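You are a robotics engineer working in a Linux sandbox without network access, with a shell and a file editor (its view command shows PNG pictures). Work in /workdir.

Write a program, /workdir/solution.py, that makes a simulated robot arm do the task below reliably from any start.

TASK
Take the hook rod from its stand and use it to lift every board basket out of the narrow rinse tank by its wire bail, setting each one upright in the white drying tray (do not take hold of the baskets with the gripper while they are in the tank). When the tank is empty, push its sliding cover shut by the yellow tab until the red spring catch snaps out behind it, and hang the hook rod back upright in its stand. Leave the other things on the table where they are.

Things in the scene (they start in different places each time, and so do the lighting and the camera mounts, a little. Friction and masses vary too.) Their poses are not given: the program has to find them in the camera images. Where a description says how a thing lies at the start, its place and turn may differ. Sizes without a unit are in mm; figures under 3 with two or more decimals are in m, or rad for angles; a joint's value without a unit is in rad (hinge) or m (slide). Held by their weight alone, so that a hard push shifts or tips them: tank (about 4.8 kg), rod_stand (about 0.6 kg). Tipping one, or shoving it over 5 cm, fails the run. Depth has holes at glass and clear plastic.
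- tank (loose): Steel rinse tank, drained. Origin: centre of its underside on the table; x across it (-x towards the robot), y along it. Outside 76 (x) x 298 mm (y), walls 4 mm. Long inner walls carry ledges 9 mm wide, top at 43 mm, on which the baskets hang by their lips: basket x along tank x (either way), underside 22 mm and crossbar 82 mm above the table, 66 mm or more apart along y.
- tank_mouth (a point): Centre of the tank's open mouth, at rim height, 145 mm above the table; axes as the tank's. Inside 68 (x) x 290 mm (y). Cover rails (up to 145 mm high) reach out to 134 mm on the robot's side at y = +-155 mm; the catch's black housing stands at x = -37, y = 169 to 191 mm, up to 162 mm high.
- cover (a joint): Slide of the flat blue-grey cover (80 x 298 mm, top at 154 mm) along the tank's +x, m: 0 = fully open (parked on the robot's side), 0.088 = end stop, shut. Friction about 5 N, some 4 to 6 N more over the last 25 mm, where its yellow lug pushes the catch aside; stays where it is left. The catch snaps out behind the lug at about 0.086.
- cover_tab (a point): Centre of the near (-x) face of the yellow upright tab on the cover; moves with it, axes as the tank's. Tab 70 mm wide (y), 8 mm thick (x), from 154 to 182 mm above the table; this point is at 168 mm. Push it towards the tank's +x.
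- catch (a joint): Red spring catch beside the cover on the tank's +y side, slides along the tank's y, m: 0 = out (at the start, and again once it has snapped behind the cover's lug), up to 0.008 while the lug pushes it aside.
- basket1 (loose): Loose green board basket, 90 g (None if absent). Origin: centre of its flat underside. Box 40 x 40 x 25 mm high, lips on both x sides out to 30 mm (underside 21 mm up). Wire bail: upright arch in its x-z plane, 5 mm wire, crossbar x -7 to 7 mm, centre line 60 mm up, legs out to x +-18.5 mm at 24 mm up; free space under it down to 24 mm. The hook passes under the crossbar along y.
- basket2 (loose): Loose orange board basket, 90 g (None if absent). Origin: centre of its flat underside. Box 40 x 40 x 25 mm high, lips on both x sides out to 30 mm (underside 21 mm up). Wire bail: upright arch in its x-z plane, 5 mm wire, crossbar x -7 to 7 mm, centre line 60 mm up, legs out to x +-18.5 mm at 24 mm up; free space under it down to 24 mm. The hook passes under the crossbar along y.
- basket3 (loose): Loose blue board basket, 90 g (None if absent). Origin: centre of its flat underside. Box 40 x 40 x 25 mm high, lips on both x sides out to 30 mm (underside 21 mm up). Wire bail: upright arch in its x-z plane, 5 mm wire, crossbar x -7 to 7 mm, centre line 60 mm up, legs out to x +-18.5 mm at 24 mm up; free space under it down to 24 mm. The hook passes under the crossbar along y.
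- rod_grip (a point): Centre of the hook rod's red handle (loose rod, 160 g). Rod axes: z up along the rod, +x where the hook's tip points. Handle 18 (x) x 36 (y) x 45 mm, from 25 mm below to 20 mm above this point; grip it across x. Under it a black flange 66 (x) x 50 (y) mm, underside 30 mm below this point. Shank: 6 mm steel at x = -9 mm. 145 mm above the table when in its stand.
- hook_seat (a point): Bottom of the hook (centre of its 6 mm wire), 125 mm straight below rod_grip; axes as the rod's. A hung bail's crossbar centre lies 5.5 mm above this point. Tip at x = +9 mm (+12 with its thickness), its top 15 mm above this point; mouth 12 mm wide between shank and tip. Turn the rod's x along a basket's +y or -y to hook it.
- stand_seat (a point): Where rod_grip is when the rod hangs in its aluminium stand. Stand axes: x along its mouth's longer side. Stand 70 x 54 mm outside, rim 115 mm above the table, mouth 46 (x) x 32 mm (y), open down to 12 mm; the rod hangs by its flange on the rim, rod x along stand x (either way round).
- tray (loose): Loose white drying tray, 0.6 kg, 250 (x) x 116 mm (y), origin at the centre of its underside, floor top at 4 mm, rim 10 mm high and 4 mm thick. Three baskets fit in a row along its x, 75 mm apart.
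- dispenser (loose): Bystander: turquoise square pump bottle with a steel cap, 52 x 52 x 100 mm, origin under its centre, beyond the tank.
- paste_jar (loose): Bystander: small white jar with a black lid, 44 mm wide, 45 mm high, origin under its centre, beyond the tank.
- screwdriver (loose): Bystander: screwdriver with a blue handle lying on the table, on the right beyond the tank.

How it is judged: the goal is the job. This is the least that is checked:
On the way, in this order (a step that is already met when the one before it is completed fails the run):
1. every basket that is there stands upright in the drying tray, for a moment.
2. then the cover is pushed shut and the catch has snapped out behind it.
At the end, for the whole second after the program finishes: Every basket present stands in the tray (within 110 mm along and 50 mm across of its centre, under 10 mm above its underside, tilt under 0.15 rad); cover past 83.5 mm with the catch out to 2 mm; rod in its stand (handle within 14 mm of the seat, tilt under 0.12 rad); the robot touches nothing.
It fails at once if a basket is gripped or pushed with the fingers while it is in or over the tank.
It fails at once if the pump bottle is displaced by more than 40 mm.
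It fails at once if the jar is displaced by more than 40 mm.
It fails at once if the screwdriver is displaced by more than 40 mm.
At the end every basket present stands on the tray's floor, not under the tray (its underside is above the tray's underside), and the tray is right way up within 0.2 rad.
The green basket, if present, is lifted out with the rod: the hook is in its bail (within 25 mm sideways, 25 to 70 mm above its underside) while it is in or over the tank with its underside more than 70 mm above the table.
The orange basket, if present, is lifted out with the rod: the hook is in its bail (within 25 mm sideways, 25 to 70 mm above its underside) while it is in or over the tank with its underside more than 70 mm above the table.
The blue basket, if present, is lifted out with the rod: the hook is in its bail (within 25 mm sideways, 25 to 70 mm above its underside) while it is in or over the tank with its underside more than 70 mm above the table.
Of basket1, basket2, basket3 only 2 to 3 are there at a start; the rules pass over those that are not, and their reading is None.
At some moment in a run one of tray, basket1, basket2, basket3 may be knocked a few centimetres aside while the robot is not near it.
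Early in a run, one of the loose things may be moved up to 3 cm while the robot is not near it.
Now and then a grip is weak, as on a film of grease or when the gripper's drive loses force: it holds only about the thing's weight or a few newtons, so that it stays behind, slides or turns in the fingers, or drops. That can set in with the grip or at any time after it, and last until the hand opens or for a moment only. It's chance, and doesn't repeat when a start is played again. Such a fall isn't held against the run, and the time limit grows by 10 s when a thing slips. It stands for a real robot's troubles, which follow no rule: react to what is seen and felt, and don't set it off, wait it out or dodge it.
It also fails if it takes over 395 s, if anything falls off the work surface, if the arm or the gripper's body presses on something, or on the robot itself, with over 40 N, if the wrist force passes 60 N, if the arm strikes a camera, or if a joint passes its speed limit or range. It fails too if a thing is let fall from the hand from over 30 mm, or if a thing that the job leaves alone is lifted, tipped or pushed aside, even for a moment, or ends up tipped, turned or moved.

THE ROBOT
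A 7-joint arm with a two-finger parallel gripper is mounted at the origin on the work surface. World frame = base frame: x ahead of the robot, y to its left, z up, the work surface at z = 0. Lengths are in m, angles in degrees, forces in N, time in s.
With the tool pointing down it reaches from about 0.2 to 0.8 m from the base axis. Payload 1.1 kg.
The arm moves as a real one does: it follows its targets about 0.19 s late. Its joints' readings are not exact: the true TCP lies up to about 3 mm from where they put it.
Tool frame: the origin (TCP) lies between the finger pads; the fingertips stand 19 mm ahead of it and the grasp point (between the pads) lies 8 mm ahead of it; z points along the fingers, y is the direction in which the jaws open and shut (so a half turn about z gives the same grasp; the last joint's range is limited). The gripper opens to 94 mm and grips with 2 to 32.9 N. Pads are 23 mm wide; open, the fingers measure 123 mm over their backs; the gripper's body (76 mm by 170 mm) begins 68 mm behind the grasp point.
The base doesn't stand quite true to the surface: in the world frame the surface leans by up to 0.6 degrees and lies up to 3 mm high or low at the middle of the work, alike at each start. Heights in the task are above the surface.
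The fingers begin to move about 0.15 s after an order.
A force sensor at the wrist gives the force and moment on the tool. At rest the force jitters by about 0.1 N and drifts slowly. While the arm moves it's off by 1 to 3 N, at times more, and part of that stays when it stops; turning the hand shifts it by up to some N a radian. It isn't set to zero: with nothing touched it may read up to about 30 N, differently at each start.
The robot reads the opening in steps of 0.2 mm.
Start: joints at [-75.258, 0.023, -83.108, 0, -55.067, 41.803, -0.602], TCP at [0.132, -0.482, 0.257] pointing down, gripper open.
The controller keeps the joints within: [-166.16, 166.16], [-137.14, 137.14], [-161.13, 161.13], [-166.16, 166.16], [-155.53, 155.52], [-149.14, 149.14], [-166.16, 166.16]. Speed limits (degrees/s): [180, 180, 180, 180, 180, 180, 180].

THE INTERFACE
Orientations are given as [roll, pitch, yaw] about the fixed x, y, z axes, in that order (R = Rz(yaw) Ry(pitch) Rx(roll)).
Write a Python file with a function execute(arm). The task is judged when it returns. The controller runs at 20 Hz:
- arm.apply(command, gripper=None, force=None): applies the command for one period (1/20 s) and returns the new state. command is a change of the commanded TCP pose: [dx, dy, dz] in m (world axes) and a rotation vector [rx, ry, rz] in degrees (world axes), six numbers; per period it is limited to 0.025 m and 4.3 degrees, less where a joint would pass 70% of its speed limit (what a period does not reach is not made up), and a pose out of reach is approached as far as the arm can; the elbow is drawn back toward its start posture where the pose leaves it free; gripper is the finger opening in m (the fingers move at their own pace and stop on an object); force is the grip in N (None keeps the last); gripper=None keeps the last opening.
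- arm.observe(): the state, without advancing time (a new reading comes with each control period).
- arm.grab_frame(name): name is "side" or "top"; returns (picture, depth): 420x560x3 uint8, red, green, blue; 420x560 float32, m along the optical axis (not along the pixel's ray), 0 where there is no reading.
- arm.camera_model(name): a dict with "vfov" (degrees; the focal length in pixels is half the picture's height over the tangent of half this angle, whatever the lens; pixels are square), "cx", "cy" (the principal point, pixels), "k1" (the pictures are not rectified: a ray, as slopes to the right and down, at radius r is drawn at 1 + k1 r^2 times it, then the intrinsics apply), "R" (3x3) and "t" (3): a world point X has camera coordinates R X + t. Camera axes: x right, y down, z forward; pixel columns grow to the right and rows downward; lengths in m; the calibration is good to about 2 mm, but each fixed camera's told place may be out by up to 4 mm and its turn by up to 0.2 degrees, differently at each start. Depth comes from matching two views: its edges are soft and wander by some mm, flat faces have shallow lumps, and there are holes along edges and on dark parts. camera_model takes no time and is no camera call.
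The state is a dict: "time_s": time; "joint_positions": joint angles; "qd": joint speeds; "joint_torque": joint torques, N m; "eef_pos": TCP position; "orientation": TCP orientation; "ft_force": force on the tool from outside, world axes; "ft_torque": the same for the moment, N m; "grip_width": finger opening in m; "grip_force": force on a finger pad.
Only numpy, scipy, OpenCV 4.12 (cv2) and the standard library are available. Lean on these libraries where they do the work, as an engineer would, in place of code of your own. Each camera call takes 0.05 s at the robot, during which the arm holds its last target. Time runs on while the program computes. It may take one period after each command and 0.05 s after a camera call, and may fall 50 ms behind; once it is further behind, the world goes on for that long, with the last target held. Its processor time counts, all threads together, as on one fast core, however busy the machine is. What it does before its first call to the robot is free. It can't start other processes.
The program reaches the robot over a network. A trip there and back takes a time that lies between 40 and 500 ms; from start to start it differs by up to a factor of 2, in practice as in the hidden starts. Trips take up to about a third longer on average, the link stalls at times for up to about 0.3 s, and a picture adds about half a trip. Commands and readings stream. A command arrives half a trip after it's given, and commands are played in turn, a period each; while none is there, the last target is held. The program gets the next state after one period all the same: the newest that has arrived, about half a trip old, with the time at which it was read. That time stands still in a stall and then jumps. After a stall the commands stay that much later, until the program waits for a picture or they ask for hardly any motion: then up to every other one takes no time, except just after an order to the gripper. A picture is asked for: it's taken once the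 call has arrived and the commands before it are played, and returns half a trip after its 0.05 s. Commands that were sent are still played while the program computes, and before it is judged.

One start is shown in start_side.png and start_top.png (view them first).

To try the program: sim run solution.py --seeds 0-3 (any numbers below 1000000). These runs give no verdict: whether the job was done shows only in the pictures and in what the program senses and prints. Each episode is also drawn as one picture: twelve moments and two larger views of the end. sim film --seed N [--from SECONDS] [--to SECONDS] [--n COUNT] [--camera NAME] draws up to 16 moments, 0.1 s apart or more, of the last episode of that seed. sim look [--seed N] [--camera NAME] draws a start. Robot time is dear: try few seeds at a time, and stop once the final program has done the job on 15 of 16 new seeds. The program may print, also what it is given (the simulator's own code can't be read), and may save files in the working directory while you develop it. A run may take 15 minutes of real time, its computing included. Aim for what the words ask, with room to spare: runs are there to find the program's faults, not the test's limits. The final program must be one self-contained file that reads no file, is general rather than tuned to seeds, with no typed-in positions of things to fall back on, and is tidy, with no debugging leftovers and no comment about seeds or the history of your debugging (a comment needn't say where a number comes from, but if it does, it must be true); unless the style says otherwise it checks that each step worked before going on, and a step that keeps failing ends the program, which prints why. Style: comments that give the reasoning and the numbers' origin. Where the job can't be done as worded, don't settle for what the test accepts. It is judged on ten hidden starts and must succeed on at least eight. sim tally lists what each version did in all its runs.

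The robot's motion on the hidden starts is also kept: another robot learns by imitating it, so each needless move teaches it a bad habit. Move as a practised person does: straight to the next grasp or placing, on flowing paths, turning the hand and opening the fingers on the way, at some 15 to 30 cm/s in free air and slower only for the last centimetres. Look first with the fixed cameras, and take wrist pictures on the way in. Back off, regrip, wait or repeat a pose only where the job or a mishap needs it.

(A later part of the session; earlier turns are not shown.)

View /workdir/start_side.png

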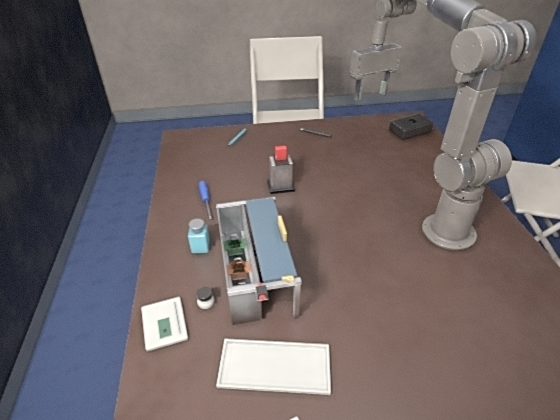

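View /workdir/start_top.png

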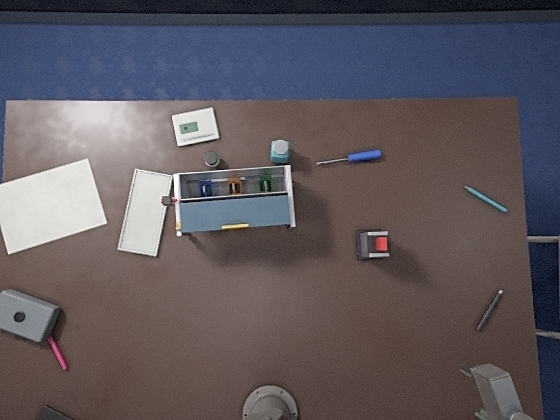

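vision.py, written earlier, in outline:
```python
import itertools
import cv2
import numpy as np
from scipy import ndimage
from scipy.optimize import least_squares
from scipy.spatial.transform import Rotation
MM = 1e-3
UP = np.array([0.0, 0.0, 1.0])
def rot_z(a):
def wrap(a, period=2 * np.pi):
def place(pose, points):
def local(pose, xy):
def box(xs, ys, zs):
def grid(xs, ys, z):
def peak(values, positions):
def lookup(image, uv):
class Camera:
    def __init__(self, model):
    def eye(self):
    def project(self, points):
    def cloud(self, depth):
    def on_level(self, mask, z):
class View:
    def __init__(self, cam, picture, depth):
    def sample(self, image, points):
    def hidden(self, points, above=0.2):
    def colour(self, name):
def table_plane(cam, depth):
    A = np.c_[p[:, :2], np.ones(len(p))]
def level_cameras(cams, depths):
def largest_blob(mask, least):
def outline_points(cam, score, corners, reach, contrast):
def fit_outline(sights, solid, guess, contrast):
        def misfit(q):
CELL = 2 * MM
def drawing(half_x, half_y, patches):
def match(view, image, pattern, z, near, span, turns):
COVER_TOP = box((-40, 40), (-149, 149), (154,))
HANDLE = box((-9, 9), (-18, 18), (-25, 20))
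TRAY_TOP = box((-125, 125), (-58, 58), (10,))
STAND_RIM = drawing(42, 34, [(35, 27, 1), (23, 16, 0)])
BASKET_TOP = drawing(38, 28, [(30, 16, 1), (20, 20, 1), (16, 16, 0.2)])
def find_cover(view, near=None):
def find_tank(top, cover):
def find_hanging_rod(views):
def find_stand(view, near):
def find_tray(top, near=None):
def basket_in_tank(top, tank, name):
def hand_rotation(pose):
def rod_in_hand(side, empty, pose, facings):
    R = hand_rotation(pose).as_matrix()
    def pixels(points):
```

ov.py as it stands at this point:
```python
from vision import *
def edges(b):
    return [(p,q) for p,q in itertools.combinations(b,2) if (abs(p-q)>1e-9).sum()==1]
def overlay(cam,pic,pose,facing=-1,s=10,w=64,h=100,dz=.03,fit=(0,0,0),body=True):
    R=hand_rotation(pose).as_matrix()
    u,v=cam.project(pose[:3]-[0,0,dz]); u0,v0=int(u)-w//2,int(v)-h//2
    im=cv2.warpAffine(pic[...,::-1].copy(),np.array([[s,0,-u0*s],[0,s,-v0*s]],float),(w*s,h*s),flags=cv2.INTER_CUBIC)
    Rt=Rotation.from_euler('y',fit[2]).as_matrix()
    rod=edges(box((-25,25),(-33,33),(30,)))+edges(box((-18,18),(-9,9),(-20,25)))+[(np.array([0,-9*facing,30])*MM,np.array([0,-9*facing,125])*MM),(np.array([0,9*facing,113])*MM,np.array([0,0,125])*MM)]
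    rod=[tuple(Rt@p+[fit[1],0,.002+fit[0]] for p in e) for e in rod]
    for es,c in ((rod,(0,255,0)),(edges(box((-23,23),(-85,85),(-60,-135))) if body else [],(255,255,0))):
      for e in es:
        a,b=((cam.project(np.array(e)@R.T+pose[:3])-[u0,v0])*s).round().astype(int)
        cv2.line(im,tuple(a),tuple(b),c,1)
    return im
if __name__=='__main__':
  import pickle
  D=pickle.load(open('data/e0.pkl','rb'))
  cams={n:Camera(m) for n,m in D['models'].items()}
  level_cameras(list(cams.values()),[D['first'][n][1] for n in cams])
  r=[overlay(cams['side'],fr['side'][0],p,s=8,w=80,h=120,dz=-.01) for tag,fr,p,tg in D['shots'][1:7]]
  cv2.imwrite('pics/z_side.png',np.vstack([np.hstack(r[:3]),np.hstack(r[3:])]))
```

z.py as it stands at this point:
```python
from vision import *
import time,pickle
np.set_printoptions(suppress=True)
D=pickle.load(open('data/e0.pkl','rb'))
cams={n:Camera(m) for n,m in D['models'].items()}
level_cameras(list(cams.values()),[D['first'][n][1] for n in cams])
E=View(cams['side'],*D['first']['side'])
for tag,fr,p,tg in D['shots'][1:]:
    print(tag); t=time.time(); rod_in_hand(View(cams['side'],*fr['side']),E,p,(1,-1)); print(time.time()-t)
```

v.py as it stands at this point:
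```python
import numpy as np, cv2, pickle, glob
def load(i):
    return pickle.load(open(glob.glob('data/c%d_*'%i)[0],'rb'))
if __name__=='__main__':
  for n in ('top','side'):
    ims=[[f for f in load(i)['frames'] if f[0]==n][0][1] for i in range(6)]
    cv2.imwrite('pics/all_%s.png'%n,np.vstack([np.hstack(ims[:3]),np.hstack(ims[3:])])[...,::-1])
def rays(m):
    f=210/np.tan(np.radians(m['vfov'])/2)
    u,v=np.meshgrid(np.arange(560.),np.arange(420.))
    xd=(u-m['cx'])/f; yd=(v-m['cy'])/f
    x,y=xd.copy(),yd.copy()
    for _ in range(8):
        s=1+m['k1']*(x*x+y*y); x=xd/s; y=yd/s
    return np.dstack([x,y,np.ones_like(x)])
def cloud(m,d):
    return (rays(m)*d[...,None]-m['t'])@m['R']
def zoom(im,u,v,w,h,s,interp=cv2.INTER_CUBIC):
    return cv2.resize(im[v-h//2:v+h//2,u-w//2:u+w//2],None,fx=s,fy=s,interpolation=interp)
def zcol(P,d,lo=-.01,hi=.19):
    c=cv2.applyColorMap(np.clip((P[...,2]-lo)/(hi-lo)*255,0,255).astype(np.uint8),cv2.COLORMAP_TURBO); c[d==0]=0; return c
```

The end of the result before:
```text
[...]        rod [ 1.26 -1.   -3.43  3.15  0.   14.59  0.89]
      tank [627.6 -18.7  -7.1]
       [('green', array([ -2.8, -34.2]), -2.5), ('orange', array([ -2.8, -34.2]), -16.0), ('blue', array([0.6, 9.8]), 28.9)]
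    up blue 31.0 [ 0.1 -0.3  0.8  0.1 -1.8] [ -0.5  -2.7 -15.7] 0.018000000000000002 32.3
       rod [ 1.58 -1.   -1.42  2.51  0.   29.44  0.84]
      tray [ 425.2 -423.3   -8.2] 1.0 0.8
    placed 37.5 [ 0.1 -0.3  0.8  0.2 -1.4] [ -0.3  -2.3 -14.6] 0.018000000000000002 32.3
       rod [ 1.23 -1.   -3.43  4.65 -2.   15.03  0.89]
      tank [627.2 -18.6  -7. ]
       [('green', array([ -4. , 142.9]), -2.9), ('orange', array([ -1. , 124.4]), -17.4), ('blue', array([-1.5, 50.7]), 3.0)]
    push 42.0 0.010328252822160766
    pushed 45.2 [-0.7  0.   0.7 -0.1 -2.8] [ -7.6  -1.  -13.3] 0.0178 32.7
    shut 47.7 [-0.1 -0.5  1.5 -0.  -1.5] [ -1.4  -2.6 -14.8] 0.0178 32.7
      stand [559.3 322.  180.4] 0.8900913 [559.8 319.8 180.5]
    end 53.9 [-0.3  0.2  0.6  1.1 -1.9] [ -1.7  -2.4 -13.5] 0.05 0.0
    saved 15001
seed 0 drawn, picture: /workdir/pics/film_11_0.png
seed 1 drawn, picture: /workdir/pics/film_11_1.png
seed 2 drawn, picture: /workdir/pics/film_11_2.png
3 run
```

```bash
cd /workdir; cat > ld.py <<'E'
import pickle
from vision import *
np.set_printoptions(suppress=True,linewidth=200)
def ld(k):
    D=pickle.load(open('data/r%s.pkl'%k,'rb'))
    cams={n:Camera(m) for n,m in D['models'].items()}
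    for n,c in cams.items(): c.R,c.t,c.depth_scale=D['cams'][n]
    return D,cams
E
cat > z.py <<'E'
from ld import *
from ov import overlay
rows=[]
for k in (19276,34281,15001):
    D,cams=ld(k)
    rows.append(np.hstack([overlay(cams['side'],fr['side'][0],p,s=6,w=64,h=104,dz=.06,body=False) for tag,fr,p,tg,t in D['shots'][1:6]]))
cv2.imwrite('pics/z_side.png',np.vstack(rows))
D,cams=ld(15001)
tank=np.array([.6276,-.0186,np.radians(-7.1)])
for tg,p,s in D['log']:
    if 40<s['time_s']<46: print(round(s['time_s'],2),(local(tank,tg)[0]*1e3+161).round(1),(local(tank,p)[0]*1e3+161).round(1),round(p[2]*1e3,1),s['ft_force'].round(1),round(s['grip_width'],4),round(s['grip_force'],1))
E
python3 z.py
```

View /workdir/pics/z_side.png

View /workdir/pics/film_11_2.png

```text
40.05 -2.9 -4.6 307.8 [ -2.7  -2.8 -13.9] 0.018 32.3
40.09 -1.4 -4.8 301.0 [ -2.2  -2.4 -14. ] 0.018 32.3
40.14 0.6 -5.0 292.5 [ -1.   -3.5 -14.6] 0.018 32.3
40.21 2.8 -5.1 280.9 [ -1.4  -2.8 -14.6] 0.018 32.3
40.26 5.3 -5.1 272.1 [ -1.2  -2.  -14.7] 0.018 32.3
40.3 7.8 -5.2 264.7 [ -1.5  -1.5 -15.4] 0.018 32.3
40.3 10.3 -5.2 264.7 [ -1.5  -1.5 -15.4] 0.018 32.3
40.34 12.8 -5.2 257.5 [ -1.6  -2.8 -15. ] 0.018 32.3
40.39 15.3 -5.2 249.0 [ -0.5  -2.6 -15.3] 0.018 32.3
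40.48 17.8 -5.2 235.6 [ -2.1  -3.  -14.5] 0.018 32.3
40.52 20.3 -5.0 228.4 [ -2.5  -2.1 -14.4] 0.018 32.3
40.6 22.8 -3.9 218.4 [ -1.2  -3.  -15.2] 0.018 32.3
40.65 25.3 -2.9 212.5 [ -1.2  -1.8 -15.1] 0.018 32.3
40.68 27.8 -2.1 209.1 [ -1.1  -1.9 -14.8] 0.018 32.3
40.73 30.3 -0.5 205.3 [ -1.4  -2.4 -14.3] 0.018 32.3
40.78 32.8 1.3 202.3 [ -0.3  -2.  -14.4] 0.018 32.3
40.82 35.3 2.1 200.2 [ -1.4  -2.  -14. ] 0.018 32.3
40.87 37.8 3.0 197.1 [ -1.3  -2.7 -15.2] 0.018 32.3
40.95 40.3 6.1 195.0 [ -6.2  -1.5 -13.9] 0.018 32.2
41.0 42.8 7.3 194.9 [ -6.4  -2.5 -13.4] 0.018 32.5
41.04 45.3 9.2 195.1 [ -7.6  -3.8 -15.5] 0.0178 32.6
41.07 47.8 10.6 195.2 [ -6.8  -3.4 -15.9] 0.0178 32.6
41.12 50.3 13.6 195.3 [ -6.4  -3.1 -15.5] 0.0178 32.6
41.17 52.8 16.3 195.5 [ -7.1  -3.  -15.8] 0.0178 32.6
41.26 55.3 21.2 195.7 [ -6.3  -3.6 -14.5] 0.0178 32.6
41.29 57.8 22.8 195.7 [ -6.7  -3.6 -15.1] 0.0178 32.6
41.33 60.3 24.5 195.7 [ -6.4  -3.1 -14.9] 0.0178 32.6
41.38 62.8 27.0 195.8 [ -7.3  -3.4 -15.1] 0.0178 32.6
41.46 65.3 31.2 195.8 [ -6.4  -3.4 -15.4] 0.0178 32.6
41.51 67.8 33.6 195.8 [ -6.3  -3.1 -14.5] 0.0178 32.6
41.53 70.2 34.9 195.8 [ -5.9  -3.8 -14.8] 0.0178 32.6
41.58 72.5 37.1 195.8 [ -6.1  -2.8 -14.9] 0.0178 32.6
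41.62 74.5 39.8 195.9 [ -5.7  -2.1 -15.8] 0.0178 32.6
41.69 76.1 43.5 196.1 [ -6.3  -1.5 -15.6] 0.0178 32.6
41.74 77.1 46.4 196.3 [ -6.8  -0.7 -16. ] 0.0178 32.6
41.81 77.7 50.1 196.6 [ -6.5  -1.3 -16.3] 0.0178 32.6
41.86 78.0 52.9 196.8 [ -6.9  -1.  -16.1] 0.0178 32.6
41.91 78.0 55.6 197.0 [ -6.4  -0.5 -15. ] 0.0178 32.6
41.95 78.0 57.3 197.0 [ -8.2   1.  -14.2] 0.0178 32.6
42.0 78.0 58.8 197.0 [ -9.8   0.4 -13. ] 0.0178 32.6
42.03 78.3 60.1 197.0 [ -9.8   0.4 -13.4] 0.0178 32.6
42.06 78.6 61.2 197.0 [-10.4   0.7 -12.9] 0.0178 32.6
42.11 78.9 63.3 197.0 [-10.9   0.6 -12.9] 0.0178 32.6
42.18 79.2 66.3 196.9 [-10.9  -0.6 -12.8] 0.0178 32.7
42.23 79.5 68.3 196.8 [-10.7  -1.4 -12.4] 0.0178 32.7
42.31 79.8 71.3 196.8 [ -9.8  -2.  -12.7] 0.0178 32.7
42.36 80.1 72.6 196.8 [ -9.3  -2.4 -13.1] 0.0178 32.7
42.4 80.4 73.4 196.8 [ -9.2  -2.5 -13.5] 0.0178 32.7
42.42 80.7 73.7 196.7 [ -9.2  -2.4 -13.7] 0.0178 32.7
42.47 81.0 74.1 196.8 [ -9.6  -2.2 -13.5] 0.0178 32.7
42.52 81.3 74.3 196.8 [ -9.5  -2.1 -13.4] 0.0178 32.7
42.6 81.6 75.0 196.8 [ -9.1  -2.3 -14.1] 0.0178 32.7
42.65 81.9 75.6 196.8 [ -8.5  -3.  -14.8] 0.0178 32.7
42.7 82.2 76.2 196.7 [ -8.6  -3.  -15.2] 0.0178 32.7
42.75 82.5 76.8 196.7 [ -8.   -2.3 -15.8] 0.0178 32.7
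42.77 82.8 77.0 196.7 [ -8.   -2.5 -15.8] 0.0178 32.7
42.79 83.1 77.2 196.7 [ -8.   -2.6 -15.7] 0.0178 32.7
42.84 83.4 77.6 196.7 [ -7.8  -2.6 -15.6] 0.0178 32.7
42.89 83.7 78.0 196.7 [ -7.4  -2.8 -15.6] 0.0178 32.7
43.0 84.0 78.6 196.7 [ -7.9  -2.8 -15.7] 0.0178 32.7
43.03 84.3 78.8 196.7 [ -7.8  -2.8 -15.7] 0.0178 32.7
43.08 84.6 79.1 196.7 [ -7.8  -2.6 -15.4] 0.0178 32.7
43.13 84.9 79.4 196.7 [ -7.8  -2.6 -15.4] 0.0178 32.7
43.17 85.2 79.6 196.7 [ -7.9  -2.7 -15.4] 0.0178 32.7
43.22 85.5 79.9 196.7 [ -7.7  -2.5 -15.9] 0.0178 32.7
43.27 85.8 80.2 196.7 [ -7.6  -2.5 -15.9] 0.0178 32.7
43.36 86.1 80.8 196.7 [ -7.5  -2.6 -16.1] 0.0178 32.7
43.39 86.4 81.1 196.7 [ -7.2  -2.6 -15.8] 0.0178 32.7
43.44 86.7 81.5 196.7 [ -6.8  -1.7 -15.9] 0.0178 32.7
43.49 87.0 82.1 196.8 [ -6.1  -2.2 -15.4] 0.0178 32.7
43.55 87.3 82.9 197.0 [ -6.   -2.2 -15.2] 0.0178 32.7
43.6 87.6 83.8 197.3 [ -5.1  -2.1 -15.4] 0.0178 32.7
43.65 87.9 85.2 197.8 [ -3.   -2.1 -15.2] 0.0178 32.7
43.7 88.2 86.0 198.3 [ -5.1  -1.6 -15.1] 0.0178 32.7
43.75 88.5 86.2 198.4 [ -5.2  -0.9 -14.5] 0.0178 32.7
43.79 88.8 86.2 198.4 [ -5.3  -0.8 -14.2] 0.0178 32.7
43.8 89.1 86.2 198.4 [ -5.4  -0.6 -14.3] 0.0178 32.7
43.8 89.4 86.2 198.4 [ -5.4  -0.6 -14.3] 0.0178 32.7
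43.8 89.7 86.2 198.4 [ -5.4  -0.6 -14.3] 0.0178 32.7
43.99 89.7 87.0 198.4 [ -5.6  -0.9 -14.5] 0.0178 32.7
44.04 89.7 87.2 198.4 [ -6.   -0.9 -14.4] 0.0178 32.7
44.09 89.7 87.4 198.3 [ -5.4  -1.  -14.3] 0.0178 32.7
44.15 89.7 87.7 198.3 [ -5.8  -1.  -14.3] 0.0178 32.7
44.2 89.7 87.8 198.3 [ -5.7  -1.1 -14.4] 0.0178 32.7
45.24 89.7 89.0 198.2 [ -7.6  -1.1 -13.2] 0.0178 32.7
45.3 89.4 89.0 198.3 [ -7.5  -1.  -13.2] 0.0178 32.7
45.35 88.7 89.0 198.3 [ -7.6  -1.  -13.3] 0.0178 32.7
45.37 87.5 89.0 198.3 [ -7.6  -0.9 -13.3] 0.0178 32.7
45.42 85.7 89.0 198.3 [ -7.5  -1.  -13.3] 0.0178 32.7
45.47 83.4 89.0 198.3 [ -7.6  -1.  -13.3] 0.0178 32.7
45.49 80.7 89.0 198.2 [ -7.5  -0.9 -13.3] 0.0178 32.7
45.55 77.7 89.0 198.3 [ -7.5  -1.  -13.3] 0.0178 32.7
45.6 74.7 89.0 198.3 [ -7.6  -1.1 -13.3] 0.0178 32.7
45.67 71.7 89.0 198.3 [ -7.6  -1.  -13.3] 0.0178 32.7
45.72 68.8 89.0 198.3 [ -7.5  -1.  -13.2] 0.0178 32.7
45.79 66.1 89.0 198.3 [ -7.5  -1.  -13.3] 0.0178 32.7
45.84 63.8 89.0 198.2 [ -7.5  -0.9 -13.2] 0.0178 32.7
45.88 62.1 89.0 198.3 [ -7.5  -1.  -13.2] 0.0178 32.7
45.92 60.9 89.0 198.2 [ -5.6  -1.3 -15.2] 0.0178 32.7
45.98 60.3 88.8 198.2 [ -3.3  -2.3 -15.3] 0.0178 32.7
45.99 60.1 88.8 198.2 [ -2.2  -2.8 -14.9] 0.0178 32.7
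```

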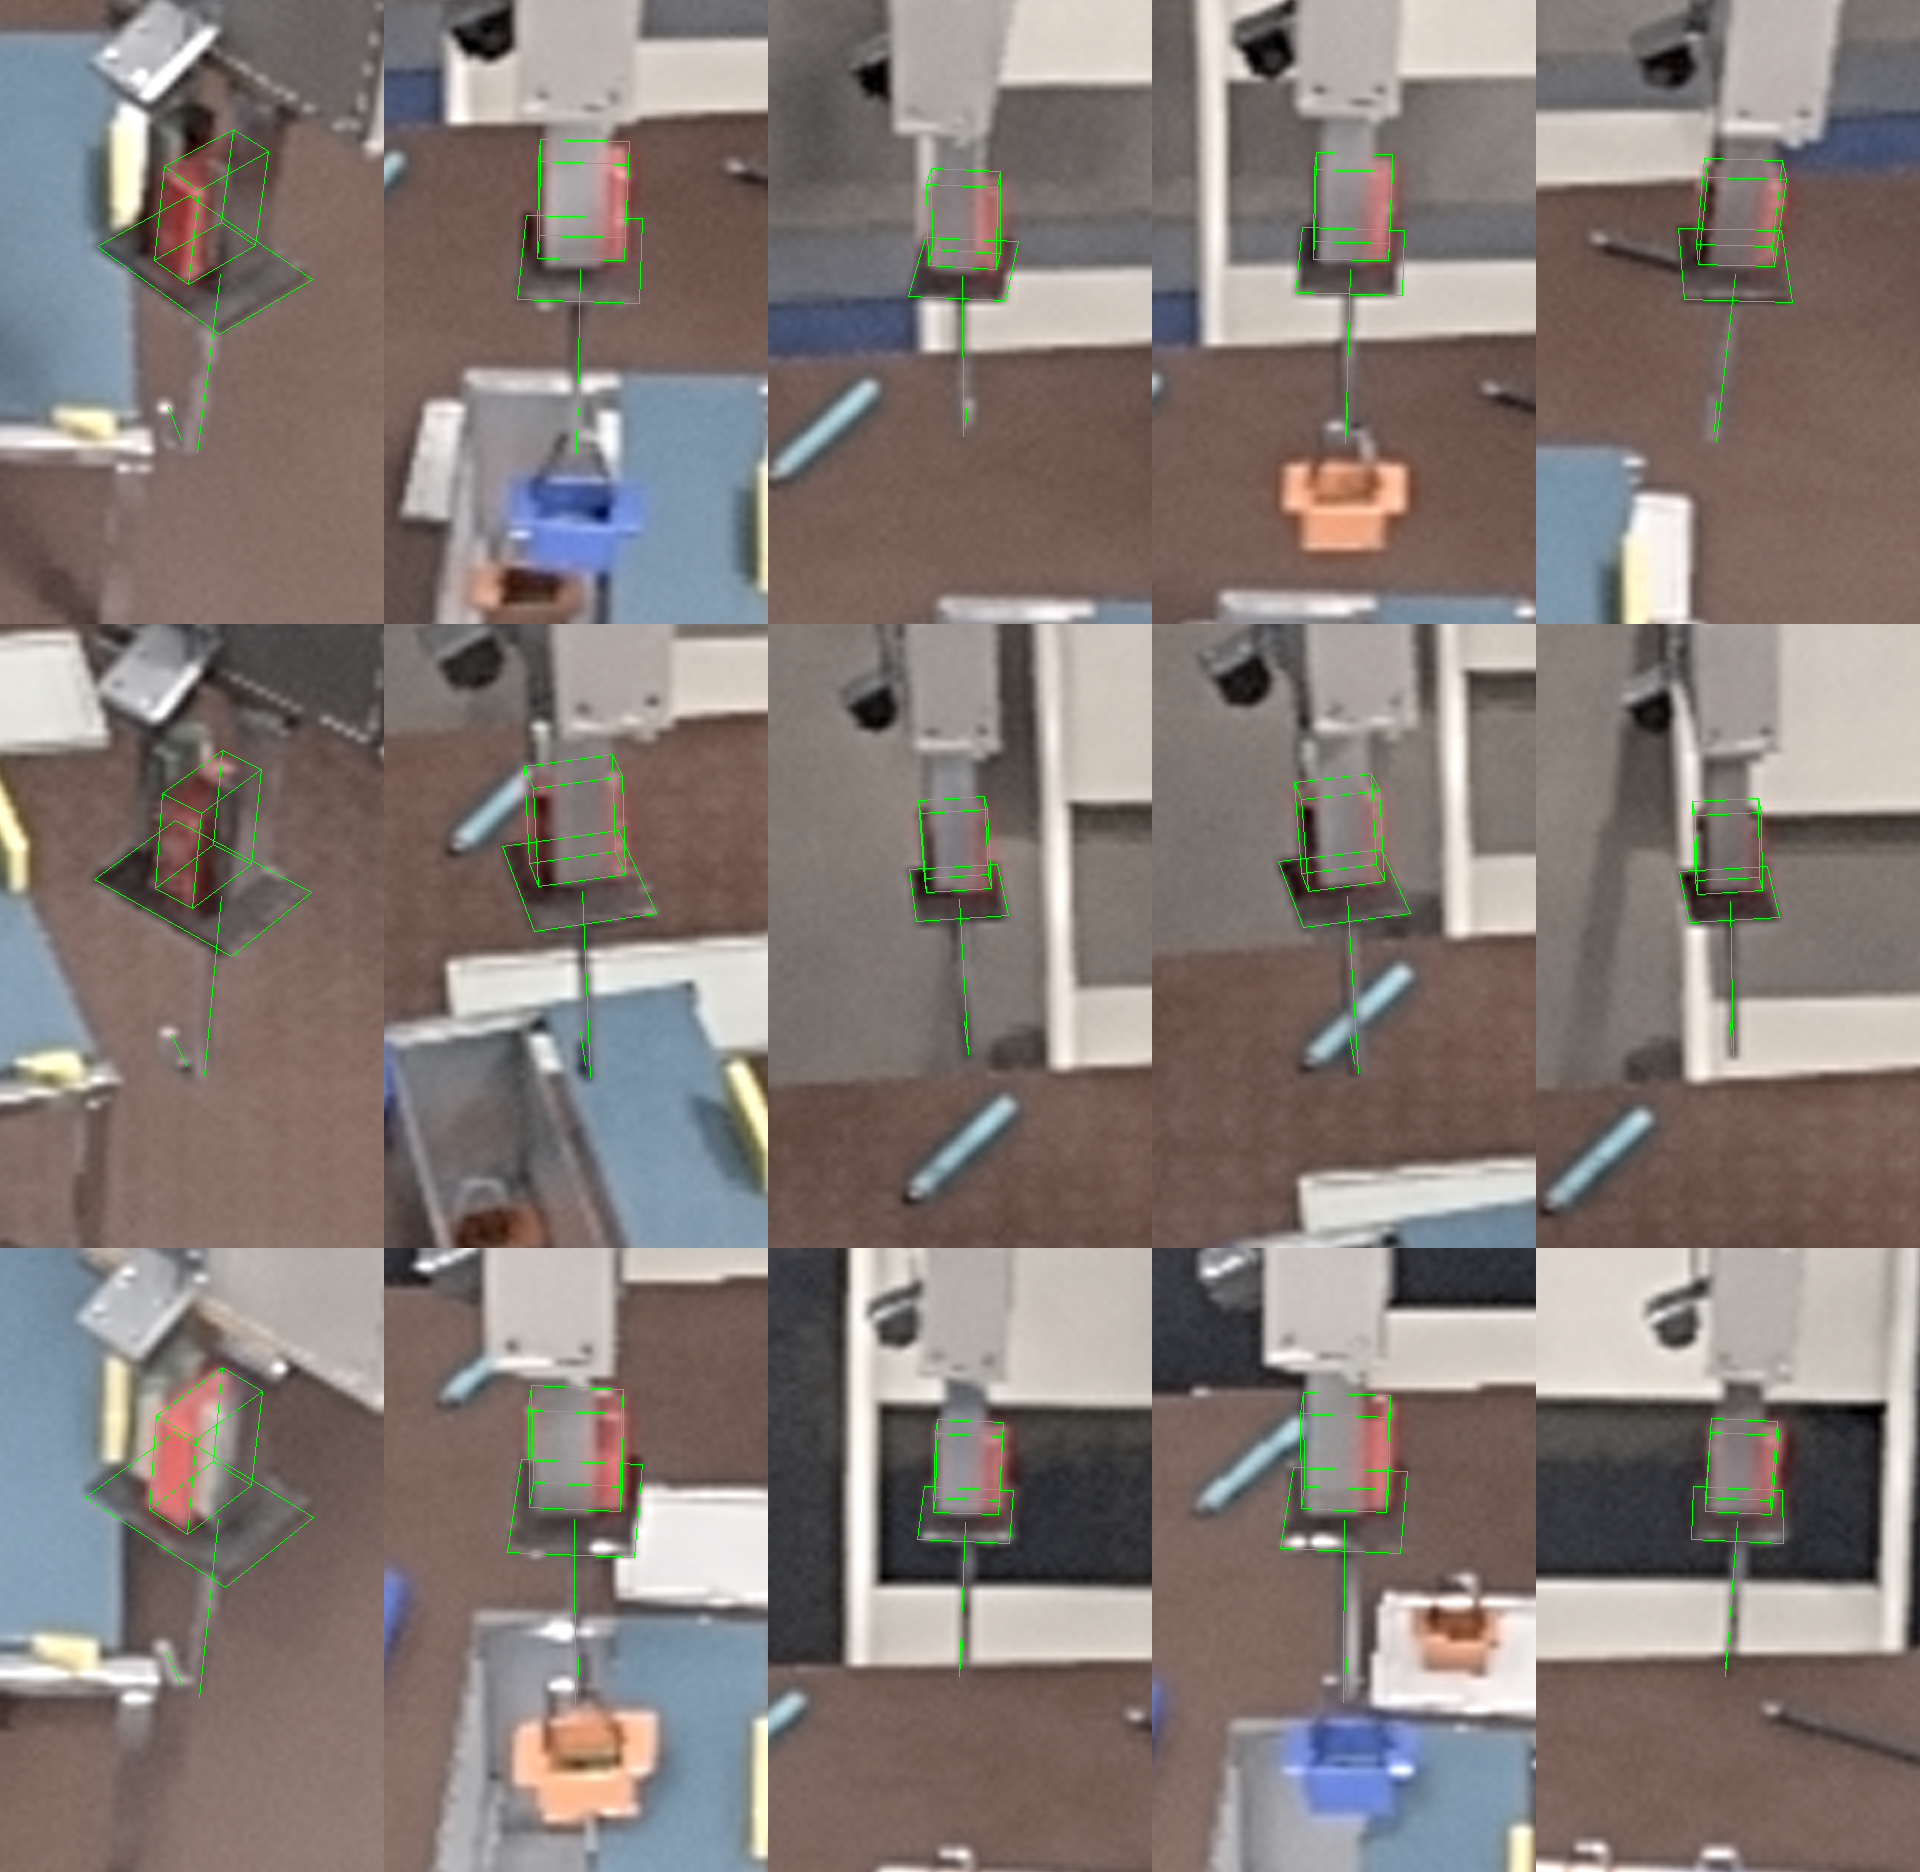

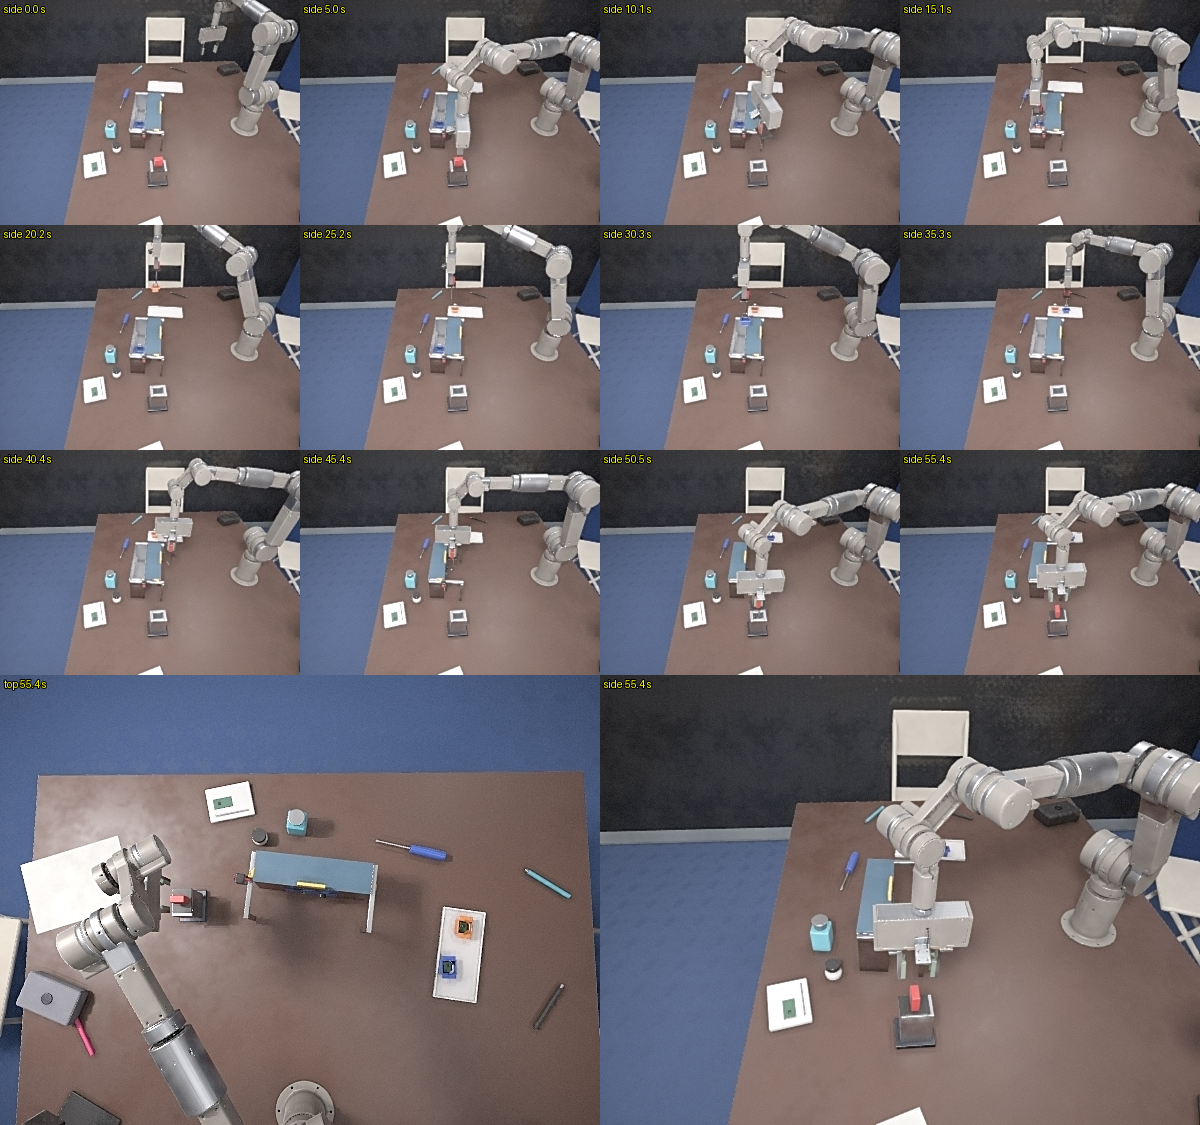

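```bash
cd /workdir; cat > z.py <<'E'
from ld import *
from v import zoom
rows=[]
for k in (19276,34281,15001):
    D,cams=ld(k); r=[];r2=[]
    bg=np.log(D['first']['side'][0]+np.float32(15))
    for tag,fr,p,tg,t in D['shots'][1:7]:
        u,v=cams['side'].project(p[:3]-[0,0,.06]).astype(int)
        now=np.log(fr['side'][0]+np.float32(15)); ch=now-bg; m=ch.mean(2)
        F=np.maximum.reduce([np.linalg.norm(ch-m[...,None],axis=2)/.15,m/.3,(-m-.3)/.3])
        r.append(zoom(np.clip(128+ch[...,::-1]*250,0,255).astype(np.uint8),u,v,50,80,4,cv2.INTER_NEAREST))
        red=np.log((fr['side'][0][...,0]+10.)/(fr['side'][0][...,1]+10.))
        r2.append(zoom(np.clip(np.dstack([F,F*(red<.45),F])*255,0,255).astype(np.uint8),u,v,50,80,4,cv2.INTER_NEAREST))
    rows+=[np.hstack(r),np.hstack(r2)]
cv2.imwrite('pics/z_side.png',np.vstack(rows))
D,cams=ld(15001)
r=[];r2=[]
for tag,fr,p,tg,t in D['shots'][4:]:
    r.append(zoom(fr['top'][0][...,::-1],427,262,70,110,5)); r2.append(zoom(fr['side'][0][...,::-1],295,165,70,40,5))
    print(tag,t)
r3=[zoom(fr['side'][0][...,::-1],262,245,70,60,10) for fr in (D['first'],D['shots'][-2][1])]+[zoom(fr['top'][0][...,::-1],227,200,35,60,10) for fr in (D['shots'][-1][1],)]
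cv2.imwrite('pics/z_top.png',np.vstack([np.hstack(r),np.hstack(r2),np.hstack(r3)]))
E
python3 z.py
```

View /workdir/pics/z_side.png

View /workdir/pics/z_top.png

```text
up blue 31.0083
placed 37.5083
pushed 45.1917
shut 47.6917
end 53.9417
Traceback (most recent call last):
  File "/workdir/z.py", line 22, in <module>
    cv2.imwrite('pics/z_top.png',np.vstack([np.hstack(r),np.hstack(r2),np.hstack(r3)]))
                                 ~~~~~~~~~^^^^^^^^^^^^^^^^^^^^^^^^^^^^^^^^^^^^^^^^^^^^
ValueError: all the input array dimensions except for the concatenation axis must match exactly, but along dimension 1, the array at index 0 has size 1750 and the array at index 2 has size 1740
```

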